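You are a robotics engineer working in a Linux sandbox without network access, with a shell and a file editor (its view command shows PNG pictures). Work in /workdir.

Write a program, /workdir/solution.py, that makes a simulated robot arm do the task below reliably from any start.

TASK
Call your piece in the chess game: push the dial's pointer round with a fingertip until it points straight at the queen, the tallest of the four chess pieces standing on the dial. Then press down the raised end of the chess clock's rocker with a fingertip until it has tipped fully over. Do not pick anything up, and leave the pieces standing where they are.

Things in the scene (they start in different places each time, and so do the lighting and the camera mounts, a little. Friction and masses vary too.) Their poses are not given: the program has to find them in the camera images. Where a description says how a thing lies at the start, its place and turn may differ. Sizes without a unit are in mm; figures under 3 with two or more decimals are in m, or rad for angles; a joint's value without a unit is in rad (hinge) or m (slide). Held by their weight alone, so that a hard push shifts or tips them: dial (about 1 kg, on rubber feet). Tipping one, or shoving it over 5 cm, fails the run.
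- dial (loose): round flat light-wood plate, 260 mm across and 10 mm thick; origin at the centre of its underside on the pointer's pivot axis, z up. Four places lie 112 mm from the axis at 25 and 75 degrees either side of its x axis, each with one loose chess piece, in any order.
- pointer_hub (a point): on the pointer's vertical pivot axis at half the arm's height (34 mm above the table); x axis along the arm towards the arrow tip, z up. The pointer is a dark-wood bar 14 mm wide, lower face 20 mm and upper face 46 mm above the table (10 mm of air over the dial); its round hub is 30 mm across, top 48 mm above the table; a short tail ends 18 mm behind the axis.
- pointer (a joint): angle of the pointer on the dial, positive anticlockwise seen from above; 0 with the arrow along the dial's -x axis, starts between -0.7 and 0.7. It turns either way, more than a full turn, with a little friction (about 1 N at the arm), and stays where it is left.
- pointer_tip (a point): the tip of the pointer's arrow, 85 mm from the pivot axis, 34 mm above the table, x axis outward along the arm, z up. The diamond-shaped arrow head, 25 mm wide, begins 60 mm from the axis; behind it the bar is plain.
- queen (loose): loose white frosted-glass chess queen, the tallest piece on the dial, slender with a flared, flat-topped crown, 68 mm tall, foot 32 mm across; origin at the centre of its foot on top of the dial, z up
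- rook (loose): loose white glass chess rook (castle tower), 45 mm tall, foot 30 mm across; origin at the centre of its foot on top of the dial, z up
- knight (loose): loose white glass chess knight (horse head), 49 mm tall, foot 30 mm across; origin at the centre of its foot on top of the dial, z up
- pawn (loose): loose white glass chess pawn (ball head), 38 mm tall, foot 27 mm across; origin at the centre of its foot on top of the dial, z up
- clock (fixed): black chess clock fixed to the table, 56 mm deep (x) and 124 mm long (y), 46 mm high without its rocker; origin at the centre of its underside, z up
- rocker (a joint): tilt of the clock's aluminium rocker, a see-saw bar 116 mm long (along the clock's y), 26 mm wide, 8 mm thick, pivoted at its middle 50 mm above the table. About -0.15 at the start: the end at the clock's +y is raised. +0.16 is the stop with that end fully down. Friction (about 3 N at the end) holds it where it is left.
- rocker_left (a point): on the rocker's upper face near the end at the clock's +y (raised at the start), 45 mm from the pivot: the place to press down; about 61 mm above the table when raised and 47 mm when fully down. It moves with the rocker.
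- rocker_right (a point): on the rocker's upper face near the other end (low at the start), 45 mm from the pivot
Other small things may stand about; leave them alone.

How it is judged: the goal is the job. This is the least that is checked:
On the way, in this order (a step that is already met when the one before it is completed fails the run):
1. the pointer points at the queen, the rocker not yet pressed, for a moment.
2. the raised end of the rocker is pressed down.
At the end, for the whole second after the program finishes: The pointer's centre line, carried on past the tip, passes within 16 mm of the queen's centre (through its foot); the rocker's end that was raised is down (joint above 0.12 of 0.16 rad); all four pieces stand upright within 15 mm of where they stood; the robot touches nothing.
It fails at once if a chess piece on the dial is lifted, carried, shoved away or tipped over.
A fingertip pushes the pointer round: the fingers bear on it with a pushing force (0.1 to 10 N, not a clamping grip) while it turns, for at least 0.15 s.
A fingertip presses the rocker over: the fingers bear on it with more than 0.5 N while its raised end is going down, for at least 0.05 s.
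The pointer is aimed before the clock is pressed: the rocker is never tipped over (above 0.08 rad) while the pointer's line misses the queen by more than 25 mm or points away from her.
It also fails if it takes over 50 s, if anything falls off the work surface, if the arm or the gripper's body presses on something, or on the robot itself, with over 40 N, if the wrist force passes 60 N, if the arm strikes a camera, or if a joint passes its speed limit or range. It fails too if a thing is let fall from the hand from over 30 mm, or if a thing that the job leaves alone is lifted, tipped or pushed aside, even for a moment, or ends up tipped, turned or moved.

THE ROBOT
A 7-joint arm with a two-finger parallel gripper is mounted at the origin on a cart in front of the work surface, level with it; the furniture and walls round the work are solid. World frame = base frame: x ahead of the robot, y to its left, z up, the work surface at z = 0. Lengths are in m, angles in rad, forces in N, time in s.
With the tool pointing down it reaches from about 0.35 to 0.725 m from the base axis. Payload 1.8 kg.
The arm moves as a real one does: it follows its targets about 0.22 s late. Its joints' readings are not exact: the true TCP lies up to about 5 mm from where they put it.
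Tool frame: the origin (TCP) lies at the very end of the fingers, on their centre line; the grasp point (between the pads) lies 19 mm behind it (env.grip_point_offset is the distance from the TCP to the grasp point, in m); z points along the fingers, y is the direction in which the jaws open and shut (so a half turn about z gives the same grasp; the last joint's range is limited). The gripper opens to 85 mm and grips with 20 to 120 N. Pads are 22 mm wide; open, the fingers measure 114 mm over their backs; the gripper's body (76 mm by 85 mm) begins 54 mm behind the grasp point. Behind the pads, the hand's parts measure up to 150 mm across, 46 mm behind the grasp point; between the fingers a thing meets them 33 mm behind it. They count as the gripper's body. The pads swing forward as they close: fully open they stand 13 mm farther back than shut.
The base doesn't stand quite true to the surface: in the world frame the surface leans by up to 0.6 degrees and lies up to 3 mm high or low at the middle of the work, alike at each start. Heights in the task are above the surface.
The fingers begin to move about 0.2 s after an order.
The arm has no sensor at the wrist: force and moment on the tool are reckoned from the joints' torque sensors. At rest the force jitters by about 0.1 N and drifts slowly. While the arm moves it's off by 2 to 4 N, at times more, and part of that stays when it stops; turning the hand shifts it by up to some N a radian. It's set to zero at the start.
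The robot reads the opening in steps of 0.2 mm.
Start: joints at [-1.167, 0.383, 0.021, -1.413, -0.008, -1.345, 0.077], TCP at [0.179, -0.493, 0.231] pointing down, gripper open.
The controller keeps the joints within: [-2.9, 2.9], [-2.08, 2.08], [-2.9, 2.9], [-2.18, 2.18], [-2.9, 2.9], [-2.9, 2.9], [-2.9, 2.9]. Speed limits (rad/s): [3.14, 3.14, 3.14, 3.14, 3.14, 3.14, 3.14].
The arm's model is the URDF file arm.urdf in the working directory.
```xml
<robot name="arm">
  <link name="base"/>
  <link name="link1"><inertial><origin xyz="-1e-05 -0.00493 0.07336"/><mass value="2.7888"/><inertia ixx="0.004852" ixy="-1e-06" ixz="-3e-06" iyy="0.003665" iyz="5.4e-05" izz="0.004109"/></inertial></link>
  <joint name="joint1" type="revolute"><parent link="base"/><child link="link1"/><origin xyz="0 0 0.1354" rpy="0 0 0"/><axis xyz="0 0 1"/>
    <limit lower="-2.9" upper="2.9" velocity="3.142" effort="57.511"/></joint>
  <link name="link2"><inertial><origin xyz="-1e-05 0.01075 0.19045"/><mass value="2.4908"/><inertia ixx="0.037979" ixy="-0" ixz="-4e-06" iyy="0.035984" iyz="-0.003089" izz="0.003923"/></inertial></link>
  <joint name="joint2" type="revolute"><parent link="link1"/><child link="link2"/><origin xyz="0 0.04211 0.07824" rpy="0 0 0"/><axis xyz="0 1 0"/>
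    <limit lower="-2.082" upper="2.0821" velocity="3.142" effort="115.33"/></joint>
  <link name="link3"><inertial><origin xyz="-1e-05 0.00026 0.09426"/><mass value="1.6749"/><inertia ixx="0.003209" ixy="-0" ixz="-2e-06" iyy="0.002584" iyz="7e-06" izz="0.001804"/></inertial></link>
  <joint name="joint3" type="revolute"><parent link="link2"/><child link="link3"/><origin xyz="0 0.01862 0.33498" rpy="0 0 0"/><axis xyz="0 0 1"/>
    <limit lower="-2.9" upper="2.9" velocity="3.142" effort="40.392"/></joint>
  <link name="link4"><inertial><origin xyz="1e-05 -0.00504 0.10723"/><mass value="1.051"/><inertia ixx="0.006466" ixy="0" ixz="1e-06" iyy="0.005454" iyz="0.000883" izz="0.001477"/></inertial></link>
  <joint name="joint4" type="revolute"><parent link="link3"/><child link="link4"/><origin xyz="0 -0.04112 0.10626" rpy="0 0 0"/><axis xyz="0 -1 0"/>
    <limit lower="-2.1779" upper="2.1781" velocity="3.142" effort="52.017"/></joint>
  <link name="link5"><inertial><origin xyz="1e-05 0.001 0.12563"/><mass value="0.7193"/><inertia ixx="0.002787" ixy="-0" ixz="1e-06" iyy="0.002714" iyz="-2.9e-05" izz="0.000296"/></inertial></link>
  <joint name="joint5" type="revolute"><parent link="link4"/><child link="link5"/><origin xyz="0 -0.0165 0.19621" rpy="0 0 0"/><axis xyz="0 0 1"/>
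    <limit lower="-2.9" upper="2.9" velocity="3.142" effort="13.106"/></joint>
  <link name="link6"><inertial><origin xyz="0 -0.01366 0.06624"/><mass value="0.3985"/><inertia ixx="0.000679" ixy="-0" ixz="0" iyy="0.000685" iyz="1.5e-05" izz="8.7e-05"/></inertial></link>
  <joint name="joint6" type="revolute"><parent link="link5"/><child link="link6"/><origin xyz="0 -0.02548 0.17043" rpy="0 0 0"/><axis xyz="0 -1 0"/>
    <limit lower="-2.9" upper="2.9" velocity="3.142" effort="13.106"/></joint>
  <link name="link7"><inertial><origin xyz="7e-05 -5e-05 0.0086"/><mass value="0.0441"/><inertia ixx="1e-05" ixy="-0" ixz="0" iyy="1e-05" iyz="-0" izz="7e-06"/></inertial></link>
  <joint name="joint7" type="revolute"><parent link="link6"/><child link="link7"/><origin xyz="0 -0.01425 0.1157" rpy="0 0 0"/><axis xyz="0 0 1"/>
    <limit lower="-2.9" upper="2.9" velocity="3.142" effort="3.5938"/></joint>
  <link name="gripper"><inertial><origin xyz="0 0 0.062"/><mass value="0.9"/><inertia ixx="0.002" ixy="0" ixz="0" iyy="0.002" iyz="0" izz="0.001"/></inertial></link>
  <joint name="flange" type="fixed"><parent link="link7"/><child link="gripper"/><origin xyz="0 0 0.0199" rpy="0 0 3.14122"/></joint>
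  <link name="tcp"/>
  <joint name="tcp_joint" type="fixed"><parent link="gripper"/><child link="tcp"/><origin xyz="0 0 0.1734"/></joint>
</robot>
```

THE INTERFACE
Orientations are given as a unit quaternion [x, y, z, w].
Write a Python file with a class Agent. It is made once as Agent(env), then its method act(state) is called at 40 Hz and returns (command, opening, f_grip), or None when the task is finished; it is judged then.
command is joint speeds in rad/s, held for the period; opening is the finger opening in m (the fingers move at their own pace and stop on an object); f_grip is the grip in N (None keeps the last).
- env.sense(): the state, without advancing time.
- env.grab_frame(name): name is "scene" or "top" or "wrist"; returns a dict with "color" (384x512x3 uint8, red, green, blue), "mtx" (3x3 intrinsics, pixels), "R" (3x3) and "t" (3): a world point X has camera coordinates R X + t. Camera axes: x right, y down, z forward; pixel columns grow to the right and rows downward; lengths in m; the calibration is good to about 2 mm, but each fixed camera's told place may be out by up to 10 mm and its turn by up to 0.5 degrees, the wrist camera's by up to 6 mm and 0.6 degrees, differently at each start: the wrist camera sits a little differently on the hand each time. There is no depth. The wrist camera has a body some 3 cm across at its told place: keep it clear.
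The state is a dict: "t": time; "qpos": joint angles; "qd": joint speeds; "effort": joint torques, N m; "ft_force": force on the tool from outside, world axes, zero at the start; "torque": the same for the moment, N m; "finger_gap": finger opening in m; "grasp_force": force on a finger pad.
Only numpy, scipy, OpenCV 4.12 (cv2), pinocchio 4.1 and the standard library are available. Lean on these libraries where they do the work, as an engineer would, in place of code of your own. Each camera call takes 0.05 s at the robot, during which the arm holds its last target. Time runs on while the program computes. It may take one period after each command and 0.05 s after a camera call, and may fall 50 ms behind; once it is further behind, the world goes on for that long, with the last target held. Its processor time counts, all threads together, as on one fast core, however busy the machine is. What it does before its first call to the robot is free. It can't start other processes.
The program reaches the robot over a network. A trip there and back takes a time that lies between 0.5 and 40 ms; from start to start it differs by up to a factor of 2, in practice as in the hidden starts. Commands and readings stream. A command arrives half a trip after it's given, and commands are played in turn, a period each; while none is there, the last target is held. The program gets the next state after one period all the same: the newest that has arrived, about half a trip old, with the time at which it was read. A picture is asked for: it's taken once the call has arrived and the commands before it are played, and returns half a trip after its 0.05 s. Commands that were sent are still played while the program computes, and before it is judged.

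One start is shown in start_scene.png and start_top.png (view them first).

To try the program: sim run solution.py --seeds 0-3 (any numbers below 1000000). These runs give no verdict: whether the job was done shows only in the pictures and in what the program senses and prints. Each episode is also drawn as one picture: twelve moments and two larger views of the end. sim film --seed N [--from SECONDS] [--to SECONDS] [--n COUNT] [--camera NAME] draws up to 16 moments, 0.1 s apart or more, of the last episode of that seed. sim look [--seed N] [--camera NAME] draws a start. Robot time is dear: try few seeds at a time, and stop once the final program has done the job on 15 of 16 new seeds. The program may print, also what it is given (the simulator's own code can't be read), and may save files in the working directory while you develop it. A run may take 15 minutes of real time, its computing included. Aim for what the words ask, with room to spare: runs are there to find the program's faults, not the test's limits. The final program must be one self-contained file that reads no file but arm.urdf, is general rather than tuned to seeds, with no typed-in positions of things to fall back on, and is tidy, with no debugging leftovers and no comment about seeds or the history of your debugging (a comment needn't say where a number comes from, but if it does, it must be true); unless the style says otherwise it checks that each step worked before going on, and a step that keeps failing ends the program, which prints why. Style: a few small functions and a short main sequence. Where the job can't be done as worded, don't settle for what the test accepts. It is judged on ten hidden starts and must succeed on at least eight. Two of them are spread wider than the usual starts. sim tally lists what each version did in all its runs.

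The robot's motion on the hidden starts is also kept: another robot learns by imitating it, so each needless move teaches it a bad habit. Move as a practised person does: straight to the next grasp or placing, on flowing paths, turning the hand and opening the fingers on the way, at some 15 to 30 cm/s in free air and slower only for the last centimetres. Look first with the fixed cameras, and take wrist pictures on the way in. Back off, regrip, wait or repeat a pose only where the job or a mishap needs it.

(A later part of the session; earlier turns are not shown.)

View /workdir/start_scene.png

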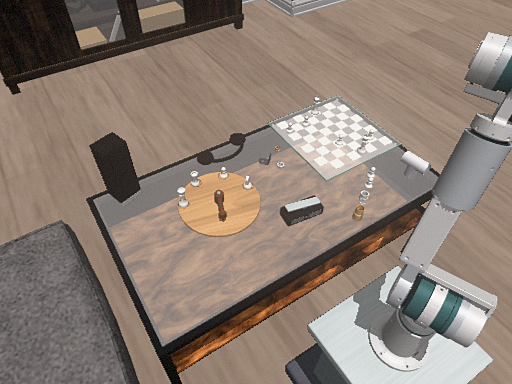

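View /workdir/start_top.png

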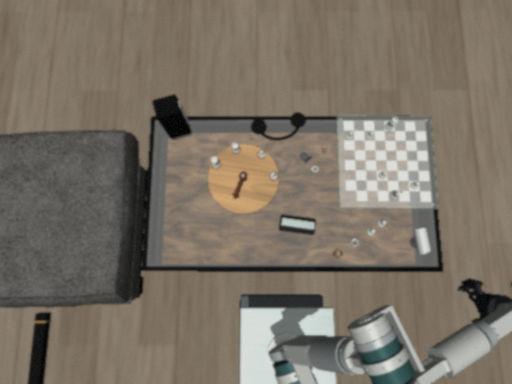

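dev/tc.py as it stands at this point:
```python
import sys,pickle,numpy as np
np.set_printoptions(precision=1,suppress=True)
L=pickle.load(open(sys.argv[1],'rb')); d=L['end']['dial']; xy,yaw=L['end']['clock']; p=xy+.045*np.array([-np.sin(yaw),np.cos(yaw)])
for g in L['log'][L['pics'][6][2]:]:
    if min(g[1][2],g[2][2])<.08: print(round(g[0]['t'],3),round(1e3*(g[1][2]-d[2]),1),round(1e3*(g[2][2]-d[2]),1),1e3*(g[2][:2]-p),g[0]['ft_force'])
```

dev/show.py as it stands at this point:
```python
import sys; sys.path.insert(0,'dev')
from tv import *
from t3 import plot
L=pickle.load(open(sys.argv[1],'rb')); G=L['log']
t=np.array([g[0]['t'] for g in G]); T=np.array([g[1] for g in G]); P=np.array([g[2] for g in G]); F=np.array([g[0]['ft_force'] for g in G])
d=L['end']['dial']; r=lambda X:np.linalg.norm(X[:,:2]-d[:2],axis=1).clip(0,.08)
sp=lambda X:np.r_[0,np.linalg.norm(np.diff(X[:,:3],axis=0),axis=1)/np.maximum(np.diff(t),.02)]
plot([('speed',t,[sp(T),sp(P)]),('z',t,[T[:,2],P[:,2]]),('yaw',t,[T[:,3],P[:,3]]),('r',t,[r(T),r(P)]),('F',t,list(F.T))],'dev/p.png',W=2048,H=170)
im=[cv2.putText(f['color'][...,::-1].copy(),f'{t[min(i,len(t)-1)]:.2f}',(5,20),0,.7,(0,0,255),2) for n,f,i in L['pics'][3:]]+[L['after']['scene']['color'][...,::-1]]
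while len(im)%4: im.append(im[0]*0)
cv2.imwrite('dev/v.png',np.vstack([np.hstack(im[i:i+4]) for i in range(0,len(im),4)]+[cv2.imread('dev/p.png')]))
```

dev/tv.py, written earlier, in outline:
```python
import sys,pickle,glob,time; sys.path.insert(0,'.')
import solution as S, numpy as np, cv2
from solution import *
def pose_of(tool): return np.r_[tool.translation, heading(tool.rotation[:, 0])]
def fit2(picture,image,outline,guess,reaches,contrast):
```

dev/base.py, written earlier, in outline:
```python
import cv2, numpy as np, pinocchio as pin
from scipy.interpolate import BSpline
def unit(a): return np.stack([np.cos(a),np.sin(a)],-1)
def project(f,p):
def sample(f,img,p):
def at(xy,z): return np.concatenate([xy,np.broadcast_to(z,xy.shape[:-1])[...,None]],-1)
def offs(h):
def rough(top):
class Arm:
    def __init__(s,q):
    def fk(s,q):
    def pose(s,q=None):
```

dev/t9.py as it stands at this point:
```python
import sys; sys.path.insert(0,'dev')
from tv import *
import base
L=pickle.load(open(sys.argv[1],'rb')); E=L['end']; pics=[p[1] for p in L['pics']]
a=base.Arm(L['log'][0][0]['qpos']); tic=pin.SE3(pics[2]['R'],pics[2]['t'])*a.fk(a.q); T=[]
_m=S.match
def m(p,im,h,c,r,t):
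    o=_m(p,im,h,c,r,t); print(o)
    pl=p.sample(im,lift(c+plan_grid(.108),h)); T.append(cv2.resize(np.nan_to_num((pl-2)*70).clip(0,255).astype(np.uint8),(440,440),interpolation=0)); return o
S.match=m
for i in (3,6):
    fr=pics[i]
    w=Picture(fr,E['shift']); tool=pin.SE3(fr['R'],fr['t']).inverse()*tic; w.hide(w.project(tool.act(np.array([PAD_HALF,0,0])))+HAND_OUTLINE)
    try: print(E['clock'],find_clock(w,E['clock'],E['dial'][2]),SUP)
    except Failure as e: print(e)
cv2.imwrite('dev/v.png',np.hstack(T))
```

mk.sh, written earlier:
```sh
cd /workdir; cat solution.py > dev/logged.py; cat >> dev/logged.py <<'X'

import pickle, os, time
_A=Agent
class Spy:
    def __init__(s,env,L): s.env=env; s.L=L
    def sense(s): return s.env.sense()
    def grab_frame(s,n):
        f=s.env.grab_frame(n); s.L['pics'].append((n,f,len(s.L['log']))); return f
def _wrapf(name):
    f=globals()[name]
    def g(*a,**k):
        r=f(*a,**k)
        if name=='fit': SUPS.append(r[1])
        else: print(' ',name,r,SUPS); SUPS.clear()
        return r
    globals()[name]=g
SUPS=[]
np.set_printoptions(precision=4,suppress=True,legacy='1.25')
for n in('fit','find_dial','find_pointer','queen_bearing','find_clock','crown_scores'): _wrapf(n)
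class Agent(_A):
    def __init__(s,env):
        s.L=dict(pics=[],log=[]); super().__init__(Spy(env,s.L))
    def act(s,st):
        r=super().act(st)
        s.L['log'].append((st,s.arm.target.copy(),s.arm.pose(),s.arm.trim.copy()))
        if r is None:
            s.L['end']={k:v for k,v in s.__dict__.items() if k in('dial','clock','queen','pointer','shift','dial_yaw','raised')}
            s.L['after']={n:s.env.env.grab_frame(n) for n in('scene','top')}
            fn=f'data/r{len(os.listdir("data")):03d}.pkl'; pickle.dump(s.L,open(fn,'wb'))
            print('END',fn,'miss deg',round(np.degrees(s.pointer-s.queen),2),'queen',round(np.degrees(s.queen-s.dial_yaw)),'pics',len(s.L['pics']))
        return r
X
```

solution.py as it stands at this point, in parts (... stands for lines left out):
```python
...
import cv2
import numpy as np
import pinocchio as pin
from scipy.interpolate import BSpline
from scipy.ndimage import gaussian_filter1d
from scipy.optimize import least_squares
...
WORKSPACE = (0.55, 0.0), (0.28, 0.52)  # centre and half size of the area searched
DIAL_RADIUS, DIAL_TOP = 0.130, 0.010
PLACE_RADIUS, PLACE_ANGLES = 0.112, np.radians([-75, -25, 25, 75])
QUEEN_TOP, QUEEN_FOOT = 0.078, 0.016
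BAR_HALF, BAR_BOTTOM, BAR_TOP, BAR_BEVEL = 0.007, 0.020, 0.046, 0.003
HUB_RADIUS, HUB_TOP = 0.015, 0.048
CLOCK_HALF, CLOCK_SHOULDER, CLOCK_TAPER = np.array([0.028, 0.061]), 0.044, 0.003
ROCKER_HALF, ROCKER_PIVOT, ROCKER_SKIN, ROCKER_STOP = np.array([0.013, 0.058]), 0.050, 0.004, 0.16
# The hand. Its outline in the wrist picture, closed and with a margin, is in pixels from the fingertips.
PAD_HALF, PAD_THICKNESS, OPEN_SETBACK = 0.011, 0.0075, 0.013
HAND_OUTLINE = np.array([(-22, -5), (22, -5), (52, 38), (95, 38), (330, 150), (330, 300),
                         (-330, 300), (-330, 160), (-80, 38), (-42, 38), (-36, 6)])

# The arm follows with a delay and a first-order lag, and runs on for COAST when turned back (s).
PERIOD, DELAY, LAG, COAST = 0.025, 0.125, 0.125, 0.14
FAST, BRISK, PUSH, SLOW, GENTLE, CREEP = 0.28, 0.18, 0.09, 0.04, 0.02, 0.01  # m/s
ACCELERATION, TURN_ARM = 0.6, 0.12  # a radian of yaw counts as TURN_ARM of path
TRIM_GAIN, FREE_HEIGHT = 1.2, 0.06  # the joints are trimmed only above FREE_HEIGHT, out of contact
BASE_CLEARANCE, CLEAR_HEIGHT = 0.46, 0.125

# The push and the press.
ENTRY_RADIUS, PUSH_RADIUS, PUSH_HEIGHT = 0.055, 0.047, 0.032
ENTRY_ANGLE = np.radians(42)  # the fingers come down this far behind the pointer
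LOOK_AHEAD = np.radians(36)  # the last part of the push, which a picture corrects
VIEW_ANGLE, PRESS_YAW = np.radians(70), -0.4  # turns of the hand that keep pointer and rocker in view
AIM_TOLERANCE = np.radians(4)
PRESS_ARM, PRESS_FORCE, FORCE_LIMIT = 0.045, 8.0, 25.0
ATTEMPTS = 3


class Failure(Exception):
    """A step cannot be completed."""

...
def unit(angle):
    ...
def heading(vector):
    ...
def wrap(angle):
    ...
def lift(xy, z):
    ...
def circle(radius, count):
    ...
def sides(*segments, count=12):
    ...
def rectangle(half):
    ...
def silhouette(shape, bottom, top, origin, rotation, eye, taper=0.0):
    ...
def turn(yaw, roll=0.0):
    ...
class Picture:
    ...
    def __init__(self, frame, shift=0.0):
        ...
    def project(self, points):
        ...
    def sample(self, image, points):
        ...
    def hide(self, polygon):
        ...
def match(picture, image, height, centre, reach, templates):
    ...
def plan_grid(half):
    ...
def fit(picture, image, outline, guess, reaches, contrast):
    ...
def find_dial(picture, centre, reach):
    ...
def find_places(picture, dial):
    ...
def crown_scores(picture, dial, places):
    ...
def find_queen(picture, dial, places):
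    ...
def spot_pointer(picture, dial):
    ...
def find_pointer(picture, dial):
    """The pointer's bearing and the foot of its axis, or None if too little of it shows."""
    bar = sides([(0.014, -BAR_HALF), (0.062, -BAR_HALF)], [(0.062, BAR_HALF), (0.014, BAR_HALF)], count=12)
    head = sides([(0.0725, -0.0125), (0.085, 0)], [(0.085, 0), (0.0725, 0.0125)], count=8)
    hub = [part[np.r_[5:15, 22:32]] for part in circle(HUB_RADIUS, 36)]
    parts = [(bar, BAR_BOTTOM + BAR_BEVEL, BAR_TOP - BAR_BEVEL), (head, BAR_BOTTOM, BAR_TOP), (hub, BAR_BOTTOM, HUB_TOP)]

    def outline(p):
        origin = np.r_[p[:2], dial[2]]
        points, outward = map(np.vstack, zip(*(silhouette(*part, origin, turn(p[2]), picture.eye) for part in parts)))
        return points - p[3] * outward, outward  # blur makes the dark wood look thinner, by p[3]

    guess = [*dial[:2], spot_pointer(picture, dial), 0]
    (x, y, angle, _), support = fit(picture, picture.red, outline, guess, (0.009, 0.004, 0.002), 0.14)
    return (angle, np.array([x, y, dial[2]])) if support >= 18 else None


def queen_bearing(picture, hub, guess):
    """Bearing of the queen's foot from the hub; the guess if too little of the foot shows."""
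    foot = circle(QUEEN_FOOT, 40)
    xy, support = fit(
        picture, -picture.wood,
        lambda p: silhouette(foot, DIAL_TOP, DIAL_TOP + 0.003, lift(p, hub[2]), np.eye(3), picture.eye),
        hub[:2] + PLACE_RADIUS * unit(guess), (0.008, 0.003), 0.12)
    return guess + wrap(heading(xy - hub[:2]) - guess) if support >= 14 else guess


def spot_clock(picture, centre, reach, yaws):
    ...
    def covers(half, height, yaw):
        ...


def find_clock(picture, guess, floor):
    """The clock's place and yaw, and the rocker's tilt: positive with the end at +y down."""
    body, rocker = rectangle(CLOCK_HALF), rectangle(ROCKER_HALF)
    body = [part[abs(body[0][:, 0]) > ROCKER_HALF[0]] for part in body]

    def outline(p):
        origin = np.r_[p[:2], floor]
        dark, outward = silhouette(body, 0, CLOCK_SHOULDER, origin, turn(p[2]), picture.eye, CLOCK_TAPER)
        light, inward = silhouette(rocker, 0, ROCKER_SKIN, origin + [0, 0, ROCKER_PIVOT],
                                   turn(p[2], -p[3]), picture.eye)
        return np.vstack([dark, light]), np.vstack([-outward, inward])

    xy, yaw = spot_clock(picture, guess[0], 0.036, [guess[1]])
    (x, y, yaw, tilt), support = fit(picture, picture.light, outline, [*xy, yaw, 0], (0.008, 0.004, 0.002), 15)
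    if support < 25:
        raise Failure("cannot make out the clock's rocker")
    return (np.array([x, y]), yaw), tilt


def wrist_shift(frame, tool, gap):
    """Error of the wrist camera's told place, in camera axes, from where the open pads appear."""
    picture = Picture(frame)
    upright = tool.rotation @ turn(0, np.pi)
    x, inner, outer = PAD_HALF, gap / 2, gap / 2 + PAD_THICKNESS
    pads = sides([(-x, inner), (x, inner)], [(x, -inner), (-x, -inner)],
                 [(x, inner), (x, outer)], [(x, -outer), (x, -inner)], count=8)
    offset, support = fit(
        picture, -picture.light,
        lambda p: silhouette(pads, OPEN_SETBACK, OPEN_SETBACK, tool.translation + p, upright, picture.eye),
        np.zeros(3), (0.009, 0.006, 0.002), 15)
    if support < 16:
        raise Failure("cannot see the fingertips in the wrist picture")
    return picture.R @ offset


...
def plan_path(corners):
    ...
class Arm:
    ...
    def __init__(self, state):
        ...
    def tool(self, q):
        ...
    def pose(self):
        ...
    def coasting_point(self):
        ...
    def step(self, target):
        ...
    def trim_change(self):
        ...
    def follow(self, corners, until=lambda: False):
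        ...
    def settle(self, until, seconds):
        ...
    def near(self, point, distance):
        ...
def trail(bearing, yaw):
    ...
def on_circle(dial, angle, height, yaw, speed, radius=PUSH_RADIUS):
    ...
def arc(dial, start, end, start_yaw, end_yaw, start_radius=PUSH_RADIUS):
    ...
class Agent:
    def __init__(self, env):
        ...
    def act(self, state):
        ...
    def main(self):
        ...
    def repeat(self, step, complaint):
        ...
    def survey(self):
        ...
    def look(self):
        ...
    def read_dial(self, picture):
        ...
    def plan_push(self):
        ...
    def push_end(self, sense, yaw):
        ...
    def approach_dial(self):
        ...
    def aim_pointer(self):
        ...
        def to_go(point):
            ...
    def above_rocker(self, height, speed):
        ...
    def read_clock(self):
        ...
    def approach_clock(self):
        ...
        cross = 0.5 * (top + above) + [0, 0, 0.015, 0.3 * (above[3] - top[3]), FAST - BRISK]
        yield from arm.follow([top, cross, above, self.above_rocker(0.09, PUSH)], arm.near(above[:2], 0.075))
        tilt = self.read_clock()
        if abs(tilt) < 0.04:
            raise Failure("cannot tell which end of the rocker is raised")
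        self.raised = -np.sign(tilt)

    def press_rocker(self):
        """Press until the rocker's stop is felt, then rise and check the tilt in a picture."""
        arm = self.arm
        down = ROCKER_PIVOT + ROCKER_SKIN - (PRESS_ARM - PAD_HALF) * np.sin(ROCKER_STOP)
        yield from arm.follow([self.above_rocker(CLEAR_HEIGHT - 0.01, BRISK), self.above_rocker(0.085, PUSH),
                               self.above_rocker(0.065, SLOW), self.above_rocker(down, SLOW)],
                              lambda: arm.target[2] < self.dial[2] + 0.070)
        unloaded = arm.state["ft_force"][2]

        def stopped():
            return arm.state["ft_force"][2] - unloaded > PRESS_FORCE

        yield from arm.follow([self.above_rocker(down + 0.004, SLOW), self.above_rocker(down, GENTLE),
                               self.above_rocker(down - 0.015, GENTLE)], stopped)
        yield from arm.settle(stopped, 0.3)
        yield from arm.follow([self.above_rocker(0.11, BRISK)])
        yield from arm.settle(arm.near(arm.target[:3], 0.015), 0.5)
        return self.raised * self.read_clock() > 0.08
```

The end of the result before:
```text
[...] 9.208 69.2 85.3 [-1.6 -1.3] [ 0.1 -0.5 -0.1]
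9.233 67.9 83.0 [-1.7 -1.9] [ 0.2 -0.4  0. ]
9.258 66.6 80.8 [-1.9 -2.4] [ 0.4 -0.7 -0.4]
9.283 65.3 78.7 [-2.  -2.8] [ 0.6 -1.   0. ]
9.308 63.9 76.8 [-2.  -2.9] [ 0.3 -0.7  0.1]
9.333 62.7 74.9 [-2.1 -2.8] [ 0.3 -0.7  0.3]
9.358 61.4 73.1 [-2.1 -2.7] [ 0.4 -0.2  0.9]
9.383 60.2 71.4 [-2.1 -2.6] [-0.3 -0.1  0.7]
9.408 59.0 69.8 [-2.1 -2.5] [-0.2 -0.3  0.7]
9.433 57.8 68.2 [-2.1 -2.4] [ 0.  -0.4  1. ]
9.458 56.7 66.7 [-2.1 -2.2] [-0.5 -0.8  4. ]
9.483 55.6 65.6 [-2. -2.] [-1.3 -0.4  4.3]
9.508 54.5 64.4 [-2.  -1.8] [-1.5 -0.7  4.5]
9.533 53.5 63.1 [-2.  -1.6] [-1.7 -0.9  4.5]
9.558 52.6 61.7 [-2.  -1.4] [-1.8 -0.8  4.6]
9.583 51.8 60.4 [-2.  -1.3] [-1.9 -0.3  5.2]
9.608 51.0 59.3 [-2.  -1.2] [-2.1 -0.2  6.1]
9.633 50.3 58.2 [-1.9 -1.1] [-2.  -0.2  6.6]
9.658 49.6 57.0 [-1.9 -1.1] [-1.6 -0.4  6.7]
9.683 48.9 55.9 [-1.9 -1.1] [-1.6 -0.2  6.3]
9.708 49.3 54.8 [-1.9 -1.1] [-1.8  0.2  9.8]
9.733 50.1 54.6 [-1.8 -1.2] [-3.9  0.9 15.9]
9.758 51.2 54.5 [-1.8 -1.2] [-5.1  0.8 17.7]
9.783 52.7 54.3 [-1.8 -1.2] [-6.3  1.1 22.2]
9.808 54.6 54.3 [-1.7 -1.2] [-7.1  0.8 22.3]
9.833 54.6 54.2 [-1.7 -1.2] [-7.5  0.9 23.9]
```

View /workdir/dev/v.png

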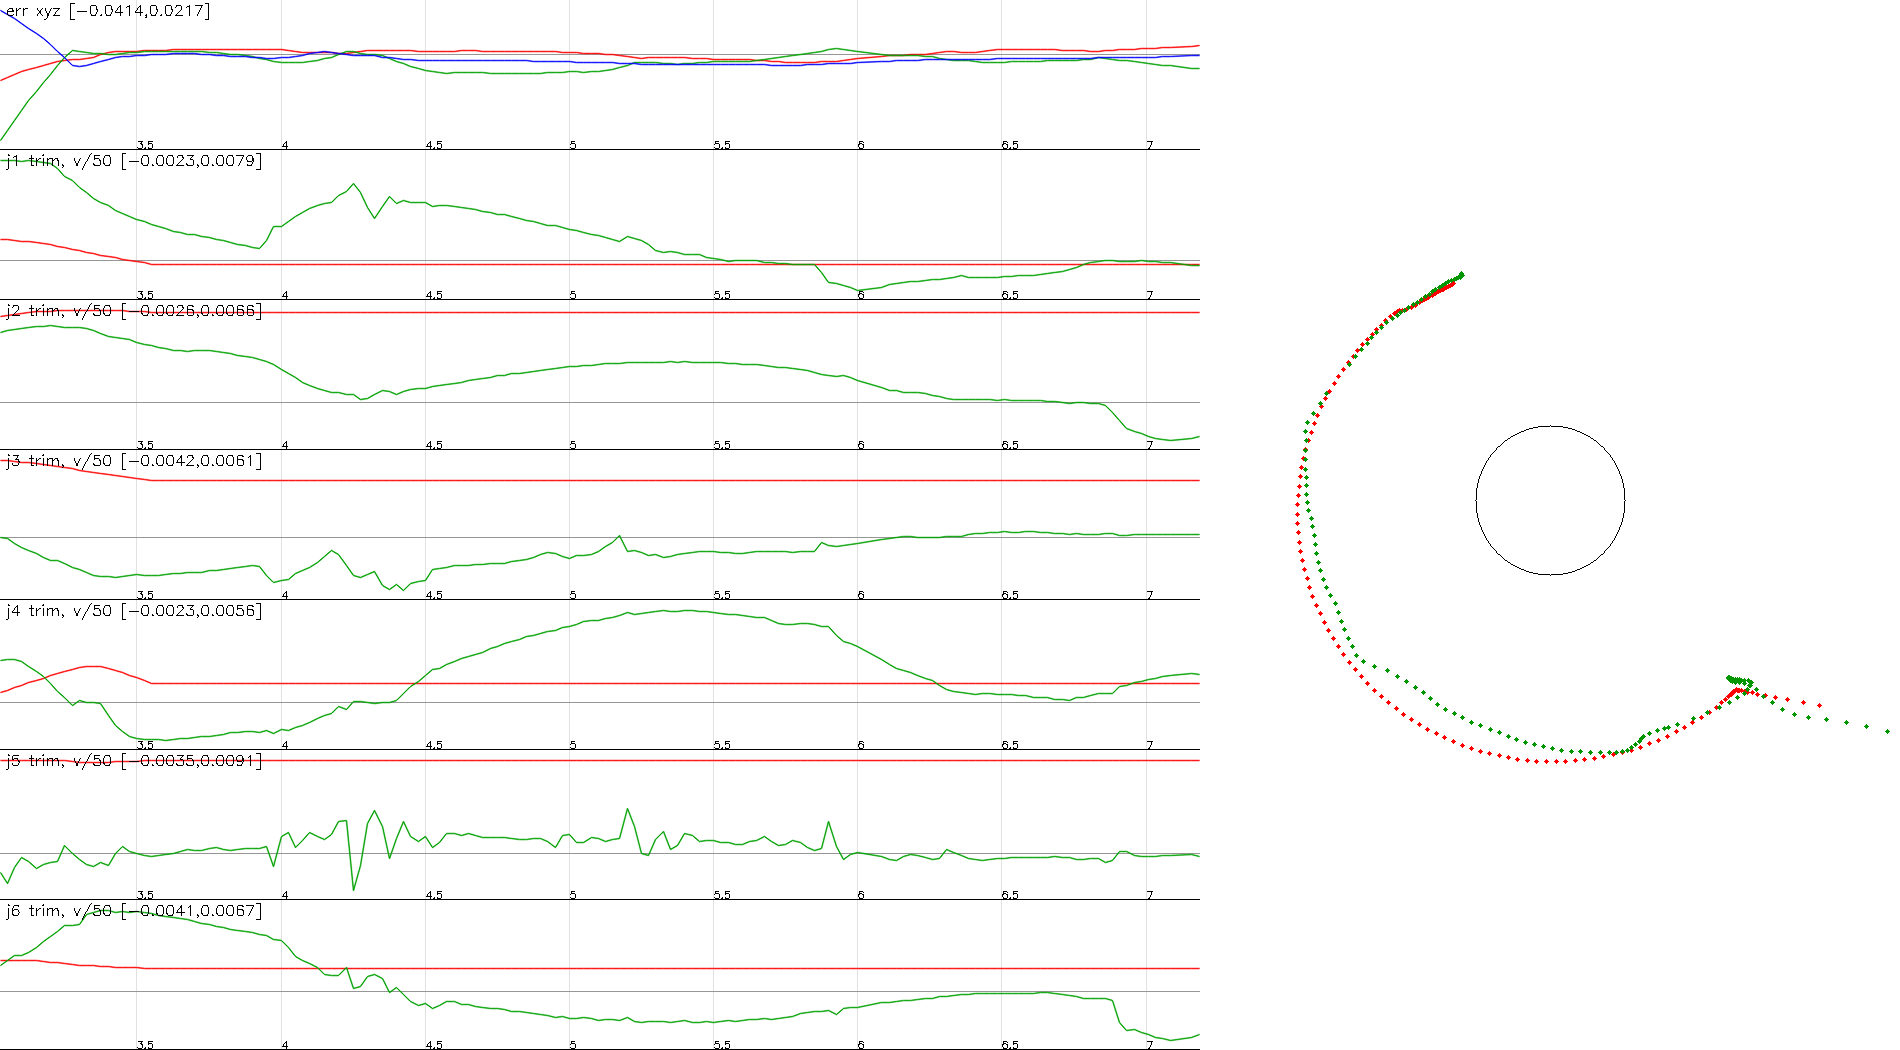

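```bash
cd /workdir; python - <<'E'
s=open('solution.py').read()
a=s.index('    def press_rocker(self)')
s=s[:a]+'''    def press_rocker(self):
        """Come down until the rocker is felt, ease it onto its stop, then rise and check it in a picture."""
        arm, swing = self.arm, PRESS_ARM * np.sin(ROCKER_STOP)
        top = ROCKER_PIVOT + ROCKER_SKIN + swing
        way_down = [self.above_rocker(CLEAR_HEIGHT - 0.01, BRISK), self.above_rocker(top + 0.025, PUSH),
                    self.above_rocker(top + 0.005, SLOW), self.above_rocker(top - 0.035, GENTLE)]
        yield from arm.follow(way_down, lambda: arm.pose()[2] < self.dial[2] + top + 0.022)
        unloaded = arm.state["ft_force"][2]

        def load():
            return arm.state["ft_force"][2] - unloaded

        below = [corner for corner in way_down if corner[2] < arm.target[2] - 0.008]
        yield from arm.follow(below, lambda: load() > TOUCH_FORCE)
        stop = min(arm.pose()[2] - 2 * swing, arm.target[2] - 0.004) - self.dial[2]
        yield from arm.follow([self.above_rocker(stop, CREEP), self.above_rocker(stop - 0.015, CREEP)],
                              lambda: load() > PRESS_FORCE)
        felt, arm.speed = load() > PRESS_FORCE, 0.0
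        yield from arm.follow([self.above_rocker(0.11, BRISK)])
        yield from arm.settle(arm.near(arm.target[:3], 0.015), 0.5)
        return self.raised * self.read_clock() > 0.08 and felt
'''
s=s.replace("PRESS_ARM, PRESS_FORCE, FORCE_LIMIT = 0.045, 8.0, 25.0","PRESS_ARM = 0.046\nTOUCH_FORCE, PRESS_FORCE, FORCE_LIMIT = 2.0, 11.0, 35.0  # N")
s=s.replace("0.055, 0.047, 0.032","0.055, 0.047, 0.035")
s=s.replace("GENTLE, CREEP = 0.28, 0.18, 0.09, 0.04, 0.02, 0.01 ","GENTLE, CREEP = 0.28, 0.18, 0.09, 0.04, 0.02, 0.012 ")
open('solution.py','w').write(s)
E
sh dev/mk.sh; sim run dev/logged.py --seeds 3-4; python dev/tc.py data/r009.pkl;  python dev/show.py data/r009.pkl; cp dev/v.png dev/w.png; python dev/show.py data/r010.pkl
```

View /workdir/dev/w.png

```text
seed 3: ran (12.08 s)
  peaks (forces smoothed over 0.04 s; joint_speed as a share of its limit): {'wrist_N': 21.36, 'joint_speed': 0.33}
  printed:
      find_dial [ 0.482   0.2081 -0.0026] [28, 81]
      crown_scores [-0.1948  0.5141 -0.2452 -0.3241] []
      find_dial [ 0.4749  0.2118 -0.0007] [68]
      find_pointer (2.971501722874627, array([ 0.4745,  0.2122, -0.0007])) [60]
      queen_bearing -0.3208514137084704 [28]
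      find_pointer (5.327647451660796, array([ 0.4757,  0.2108, -0.0007])) [37]
      queen_bearing -0.32382312076453085 [31]
      find_pointer (5.941874375887485, array([ 0.4757,  0.2113, -0.0007])) [51]
      queen_bearing -0.3322380859655008 [30]
      find_clock ((array([ 0.5327, -0.0064]), 0.2269480133115895), -0.14043304799284972) [51]
      find_clock ((array([ 0.5327, -0.0058]), 0.27180229801834876), 0.2662500076695054) [45]
    END data/r009.pkl miss deg -0.52 queen -25 pics 8
seed 4: ran (12.59 s)
  peaks (forces smoothed over 0.04 s; joint_speed as a share of its limit): {'wrist_N': 26.64, 'joint_speed': 0.42}
  printed:
      find_dial [ 0.5494  0.237  -0.0023] [30, 76]
      crown_scores [-0.3238 -0.2454  0.6578 -0.2002] []
      find_dial [ 0.547   0.2422 -0.0001] [55]
      find_pointer (2.890884316094717, array([ 0.5464,  0.2428, -0.0001])) [59]
      queen_bearing -0.04648365184355757 [27]
      find_pointer (0.7528973112578506, array([ 0.5488,  0.24  , -0.0001])) [32]
      queen_bearing -0.05740762354979795 [30]
      find_pointer (6.228998219666257, array([ 0.5485,  0.2395, -0.0001])) [40]
      queen_bearing -0.050243446122124114 [25]
      find_clock ((array([ 0.4515, -0.0435]), 0.4435829846509984), -0.1368425791837772) [44]
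      find_clock ((array([ 0.4514, -0.0422]), 0.4650289125646839), 0.24993516728675538) [44]
    END data/r010.pkl miss deg -0.23 queen 25 pics 8
seed 3 drawn, picture: /workdir/pics/film_11_3.png
seed 4 drawn, picture: /workdir/pics/film_11_4.png
2 run
9.108 79.2 99.0 [ 0.6 -2.3] [-0.8  0.3 -1.1]
9.133 77.5 96.4 [ 0.5 -1.9] [-1.1 -0.1 -0.7]
9.158 75.9 93.8 [ 0.5 -1.6] [-1.5 -0.2 -0.8]
9.183 74.4 91.4 [ 0.4 -1.4] [-1.4 -0.1 -0.9]
9.208 72.9 89.2 [ 0.4 -1.4] [-1.9 -0.2 -0.6]
9.233 71.5 87.0 [ 0.4 -1.5] [-1.7 -0.2 -0.4]
9.258 70.2 84.9 [ 0.5 -1.4] [-2.  -0.5 -0.2]
9.283 68.9 82.9 [ 0.5 -1.4] [-1.9 -0.4 -0.4]
9.308 67.5 81.0 [ 0.5 -1.3] [-2.  -0.1 -0.4]
9.333 66.2 79.2 [ 0.5 -1.2] [-2.2 -0.1 -0.7]
9.358 64.9 77.5 [ 0.5 -1.1] [-2.3 -0.1 -0.8]
9.383 63.7 75.9 [ 0.6 -1. ] [-2.3 -0.2 -1.1]
9.408 62.4 74.3 [ 0.6 -1. ] [-1.9 -0.4 -1.1]
9.433 61.2 72.8 [ 0.6 -0.9] [-2.2 -0.2 -0.8]
9.458 60.0 71.3 [ 0.7 -0.9] [-2.1 -0.3 -0.9]
9.483 58.8 69.9 [ 0.7 -0.8] [-2.  -0.6 -0.5]
9.508 57.6 68.6 [ 0.7 -0.8] [-1.5 -0.5 -0.4]
9.533 56.5 67.2 [ 0.8 -0.7] [-1.7 -0.4 -0. ]
9.558 55.4 65.9 [ 0.8 -0.6] [-1.4 -0.7 -0.1]
9.583 54.3 64.7 [ 0.8 -0.5] [-1.8 -0.2  2. ]
9.608 53.2 63.7 [ 0.8 -0.4] [-1.7 -0.1  2.4]
9.633 52.1 62.7 [ 0.7 -0.2] [-1.6  0.2  2.7]
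9.658 51.1 61.5 [ 0.7 -0. ] [-1.6  0.2  2.6]
9.683 50.4 60.3 [0.7 0.1] [-1.6  0.2  2.5]
9.708 49.8 59.1 [0.6 0.3] [-1.8 -0.1  2.9]
9.733 49.2 57.9 [0.6 0.4] [-1.5 -0.1  3.4]
9.758 48.7 56.9 [0.6 0.4] [-1.6 -0.1  4. ]
9.783 48.2 55.8 [0.6 0.5] [-1.6  0.1  3.7]
9.808 47.8 54.8 [0.6 0.5] [-1.5 -0.1  3.6]
9.833 47.4 53.8 [0.6 0.5] [-1.6 -0.2  3.6]
9.858 46.9 52.9 [0.6 0.5] [-1.7 -0.3  3.4]
9.883 46.5 52.0 [0.6 0.5] [-1.4 -0.3  3.7]
9.908 46.1 51.3 [0.6 0.4] [-2.4  0.1  8.9]
9.933 46.5 51.3 [0.7 0.4] [-3.6  0.4 11.1]
9.958 47.2 51.1 [0.7 0.4] [-4.3  0.6 13.3]
9.983 48.4 51.0 [0.8 0.3] [-5.1  0.5 16.3]
10.008 49.9 50.9 [0.8 0.4] [-5.7  0.5 17.2]
10.033 51.7 50.8 [0.8 0.4] [-6.1  0.9 18.7]
10.058 54.0 50.8 [0.8 0.3] [-6.5  1.1 19.8]
10.083 56.6 50.8 [0.8 0.3] [-6.7  1.1 20.1]
10.108 59.6 50.7 [0.8 0.3] [-6.9  1.2 20.8]
10.133 63.0 50.7 [0.8 0.3] [-7.3  1.  21. ]
10.158 66.7 50.8 [0.8 0.3] [-6.4  0.8 18.4]
10.183 70.9 51.0 [0.7 0.4] [-4.6  0.6 13.9]
10.208 75.4 51.2 [0.6 0.4] [-2.4  0.3  9.2]
10.233 79.9 51.5 [0.6 0.4] [-1.4 -0.5  3.9]
10.258 84.3 51.9 [0.6 0.6] [-0.4 -1.2 -0.7]
10.283 88.3 52.7 [-0.6  0.8] [-0.2 -0.9 -2. ]
10.308 91.9 54.1 [-2.4  1.1] [-1.5  0.  -3.3]
10.333 95.2 56.5 [-4.1  0.5] [-1.8  0.  -3.2]
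10.358 98.1 59.6 [-4.6 -0.5] [-2.6 -1.  -3.9]
10.383 100.7 63.2 [-3.9 -1.2] [-2.  -0.3 -3.7]
10.408 103.0 67.0 [-2.7 -1.6] [-2.3  0.4 -3.3]
10.433 104.9 70.8 [-1.5 -2.1] [-3.2  0.3 -2.8]
10.458 106.4 74.4 [-0.5 -2.8] [-2.8 -0.5 -2.2]
10.483 107.6 77.9 [-0.2 -3.2] [-2.5 -1.2 -2.2]
```

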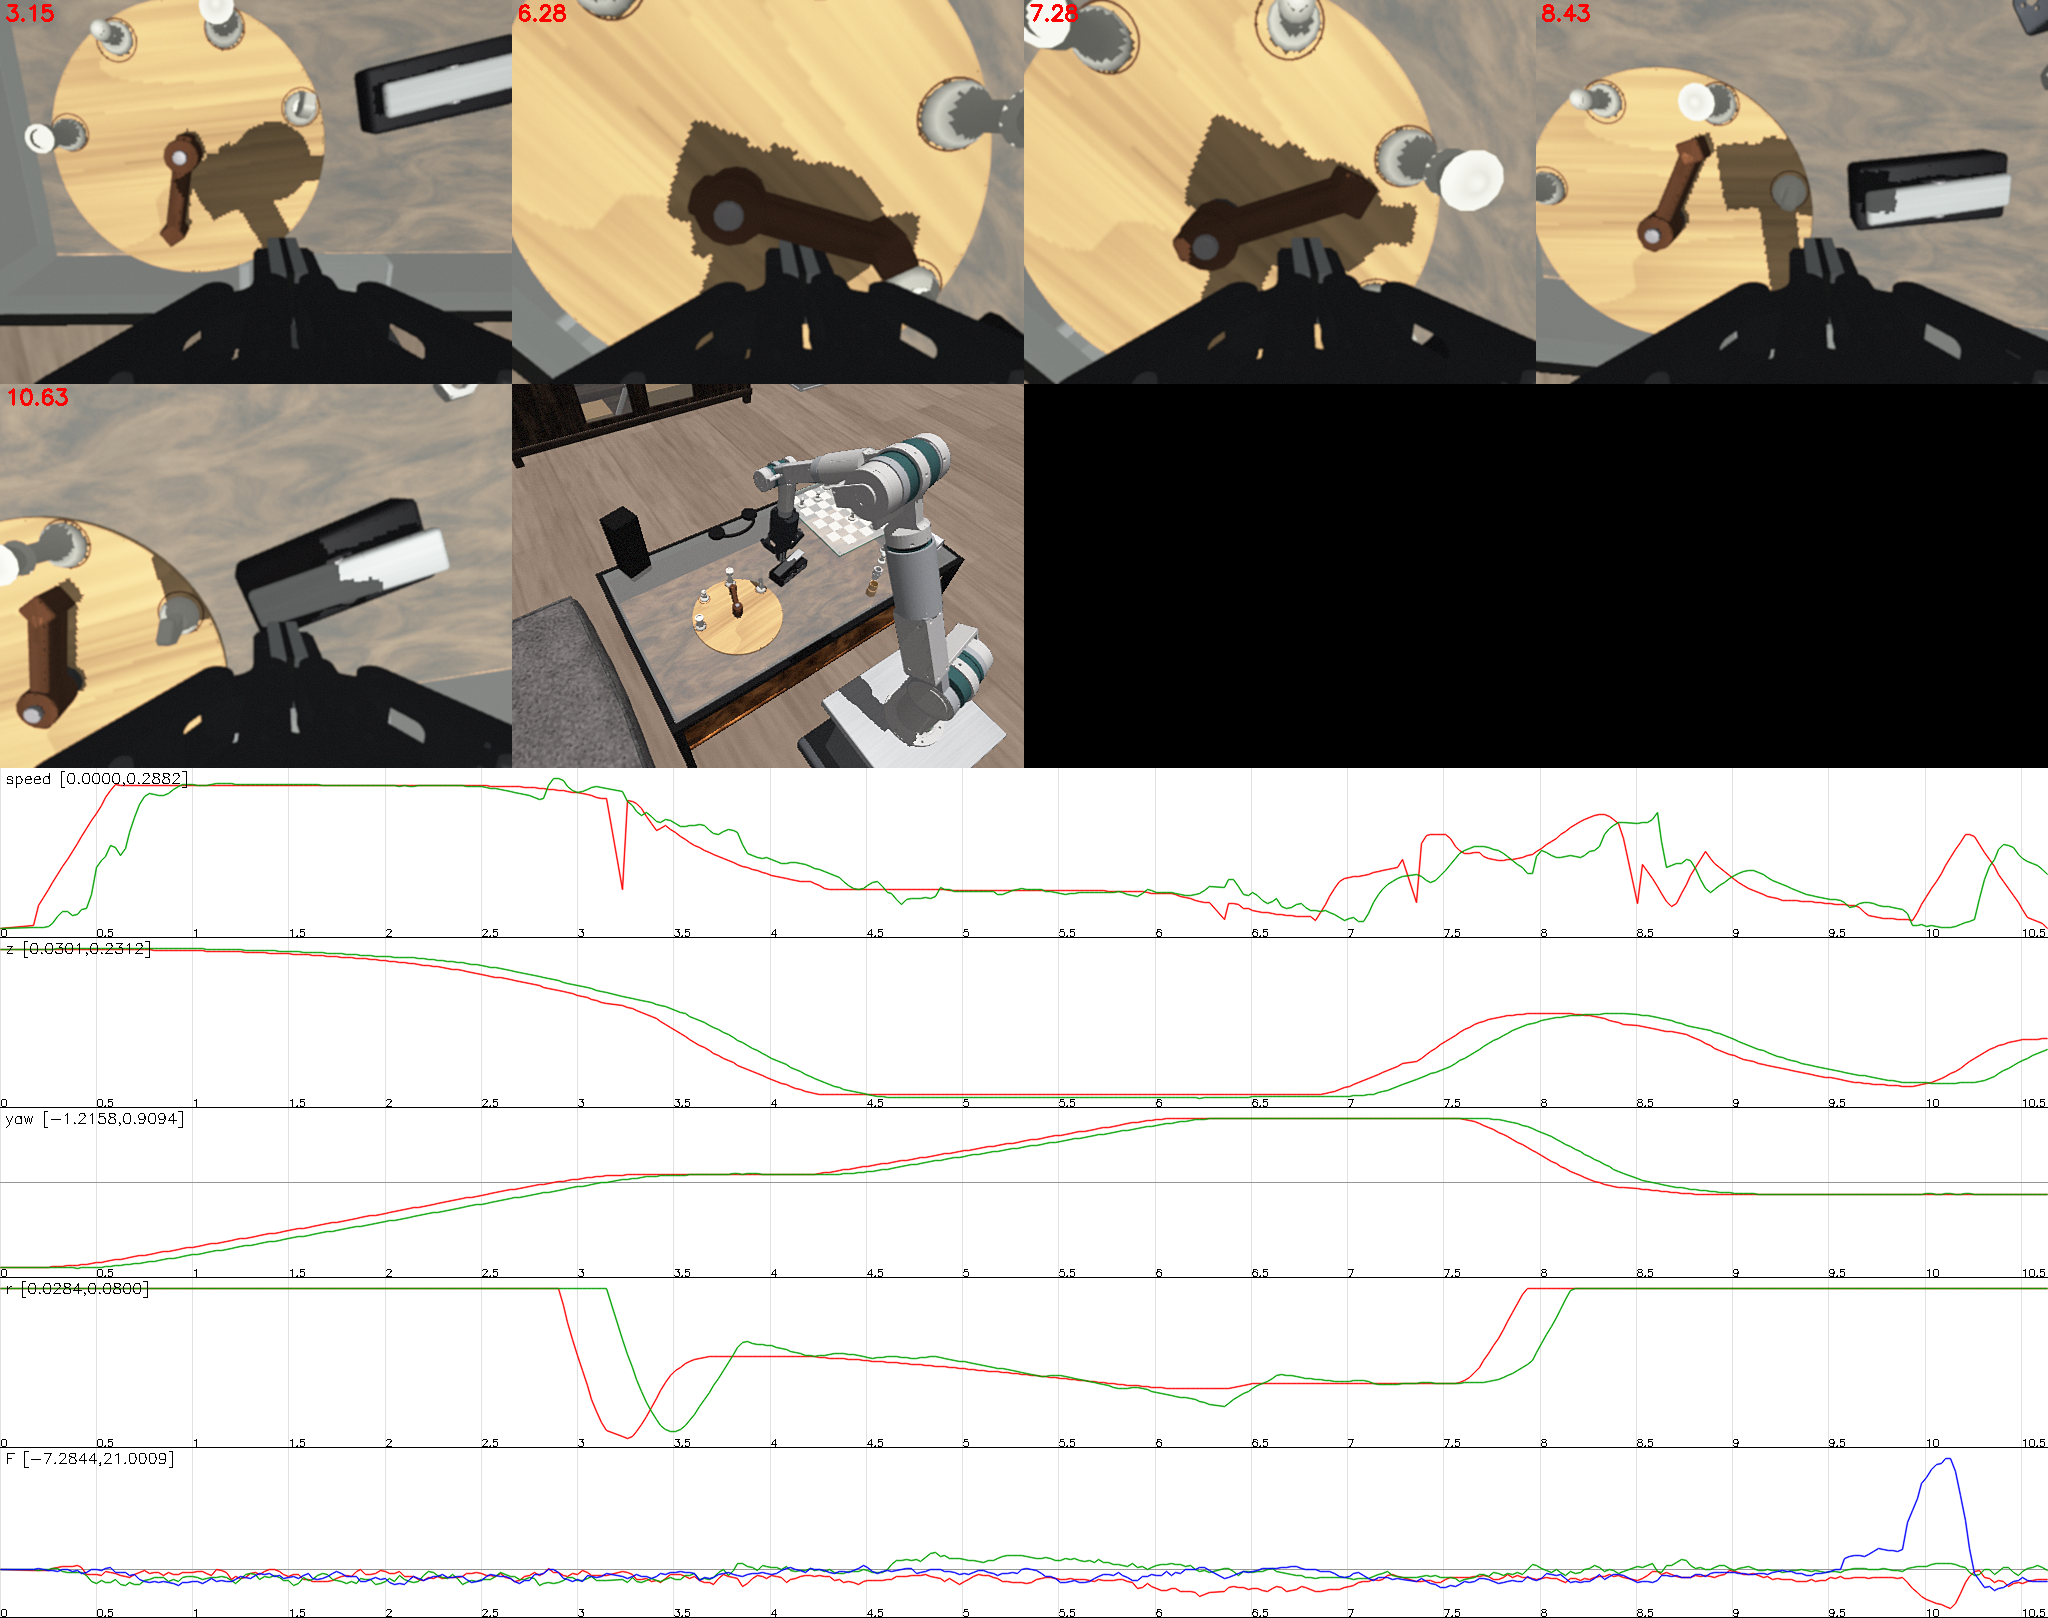

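```bash
cd /workdir; cat > dev/td.py <<'E'
import sys; sys.path.insert(0,'dev')
from tv import *
import base
T=[]
for fn in sys.argv[1:]:
    L=pickle.load(open(fn,'rb')); E=L['end']; pics=L['pics']; G=L['log']; d=E['dial']
    a=base.Arm(G[0][0]['qpos']); mask=Picture(pics[2][1],E['shift']).project(a.fk(a.q).act(np.array([PAD_HALF,0,0])))+HAND_OUTLINE
    low=min(g[2][2] for g in G[pics[-2][2]:]); print(fn,'dial z',d[2].round(4),'low',low.round(4))
    for n,fr,i in pics[-2:]:
        w=Picture(fr,E['shift']); w.hide(mask); o=[]
        for dz in (-.002,0,.002,.004,.006,.008):
            DRAW.clear(); c,t=find_clock(w,E['clock'],d[2]+dz); o.append((round(float(t),3),SUP[-1][0]))
            if dz==.004: T.append(tile(fr,(500,375)))
        print(o)
while len(T)%4: T.append(T[0]*0)
cv2.imwrite('dev/v.png',np.vstack([np.hstack(T[i:i+4]) for i in range(0,len(T),4)]))
E
python dev/td.py data/r009.pkl data/r010.pkl
```

View /workdir/dev/v.png

```text
data/r009.pkl dial z -0.0007 low 0.0501
[(-0.126, 51), (-0.14, 51), (-0.155, 45), (-0.168, 40), (-0.182, 41), (-0.196, 38)]
[(0.202, 41), (0.267, 45), (0.335, 40), (0.389, 38), (0.433, 37), (0.042, 25)]
data/r010.pkl dial z -0.0001 low 0.0498
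[(-0.112, 54), (-0.137, 44), (-0.159, 43), (-0.181, 40), (-0.201, 42), (-0.22, 43)]
[(0.2, 50), (0.251, 45), (0.325, 43), (0.378, 40), (0.421, 40), (0.044, 26)]
```

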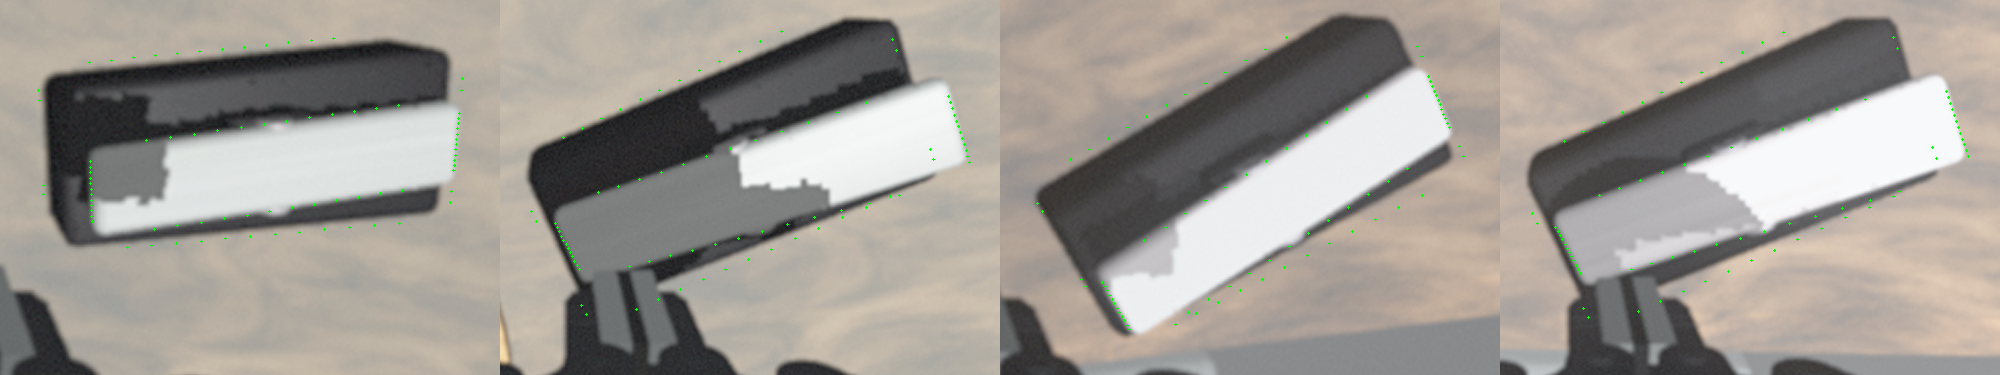

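```bash
cd /workdir; python - <<'E'
s=open('solution.py').read()
a=s.index('    def outline(p):\n        origin = np.r_[p[:2], floor]'); b=s.index('def wrist_shift')
s=s[:a]+'''    def outline(p):
        dark, outward = silhouette(body, 0, CLOCK_SHOULDER, p[:3], turn(p[3]), picture.eye, CLOCK_TAPER)
        light, inward = silhouette(rocker, 0, ROCKER_SKIN, p[:3] + [0, 0, ROCKER_PIVOT],
                                   turn(p[3], -p[4]), picture.eye)
        return np.vstack([dark, light]), np.vstack([-outward, inward])

    xy, yaw = spot_clock(picture, guess[0], 0.036, [guess[1]])
    pose, support = fit(picture, picture.light, outline, [*xy, floor, yaw, 0], (0.008, 0.004, 0.002), 15)
    print(pose)
    if support < 25:
        raise Failure("cannot make out the clock's rocker")
    return (pose[:2], pose[3]), pose[4]


'''+s[b:]
open('solution.py','w').write(s)
E
sed -i 's/(-.002,0,.002,.004,.006,.008)/(-.004,0,.004)/' dev/td.py; python dev/td.py data/r009.pkl data/r010.pkl;  python dev/t9.py data/r006.pkl;python dev/t9.py data/r008.pkl
```

```text
data/r009.pkl dial z -0.0007 low 0.0501
[ 0.5306 -0.0102 -0.0092  0.2438 -0.0764]
[ 0.5306 -0.0102 -0.0092  0.2437 -0.0766]
[ 0.5306 -0.0102 -0.0092  0.2437 -0.0764]
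[(-0.076, 73), (-0.077, 73), (-0.076, 72)]
[ 0.5324 -0.007  -0.0016  0.2419  0.2032]
[ 0.5324 -0.007  -0.0016  0.2433  0.2025]
[ 0.5324 -0.007  -0.0016  0.2432  0.2023]
[(0.203, 41), (0.203, 39), (0.202, 39)]
data/r010.pkl dial z -0.0001 low 0.0498
[ 0.4487 -0.046  -0.0077  0.4812 -0.0449]
[ 0.4487 -0.046  -0.0078  0.4817 -0.0435]
[ 0.4487 -0.046  -0.0077  0.4809 -0.0445]
[(-0.045, 58), (-0.043, 57), (-0.044, 57)]
[ 0.4515 -0.043  -0.0011  0.4583  0.2109]
[ 0.4515 -0.043  -0.0011  0.458   0.2107]
[ 0.4515 -0.043  -0.0011  0.4583  0.2107]
[(0.211, 49), (0.211, 48), (0.211, 50)]
(array([ 0.558, -0.056]), np.int64(0), np.float32(0.902479))
[ 0.5566 -0.0558  0.0001  0.0092 -0.1423]
(array([ 0.562, -0.056]), np.float64(0.0)) ((array([ 0.5566, -0.0558]), np.float64(0.009206689466933735)), np.float64(-0.14228196960192585)) [(52, 15)]
(array([ 0.558, -0.06 ]), np.int64(0), np.float32(0.719075))
[ 0.5526 -0.0613 -0.0086  0.0232 -0.0857]
(array([ 0.562, -0.056]), np.float64(0.0)) ((array([ 0.5526, -0.0613]), np.float64(0.023225198275157958)), np.float64(-0.08569711104139337)) [(52, 15), (53, 12)]
(array([ 0.5546, -0.0544]), np.int64(0), np.float32(0.846762))
[ 0.5567 -0.0554  0.0024  0.0006 -0.1686]
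(array([ 0.5546, -0.0584]), np.float64(0.0025264110029000184)) ((array([ 0.5567, -0.0554]), np.float64(0.0005720671986631342)), np.float64(-0.1685606884653657)) [(52, 14)]
(array([ 0.5546, -0.0584]), np.int64(0), np.float32(0.6967538))
[ 0.5531 -0.06   -0.0065  0.0299 -0.0742]
(array([ 0.5546, -0.0584]), np.float64(0.0025264110029000184)) ((array([ 0.5531, -0.06  ]), np.float64(0.02990476204474449)), np.float64(-0.07419202027400884)) [(52, 14), (47, 12)]
```

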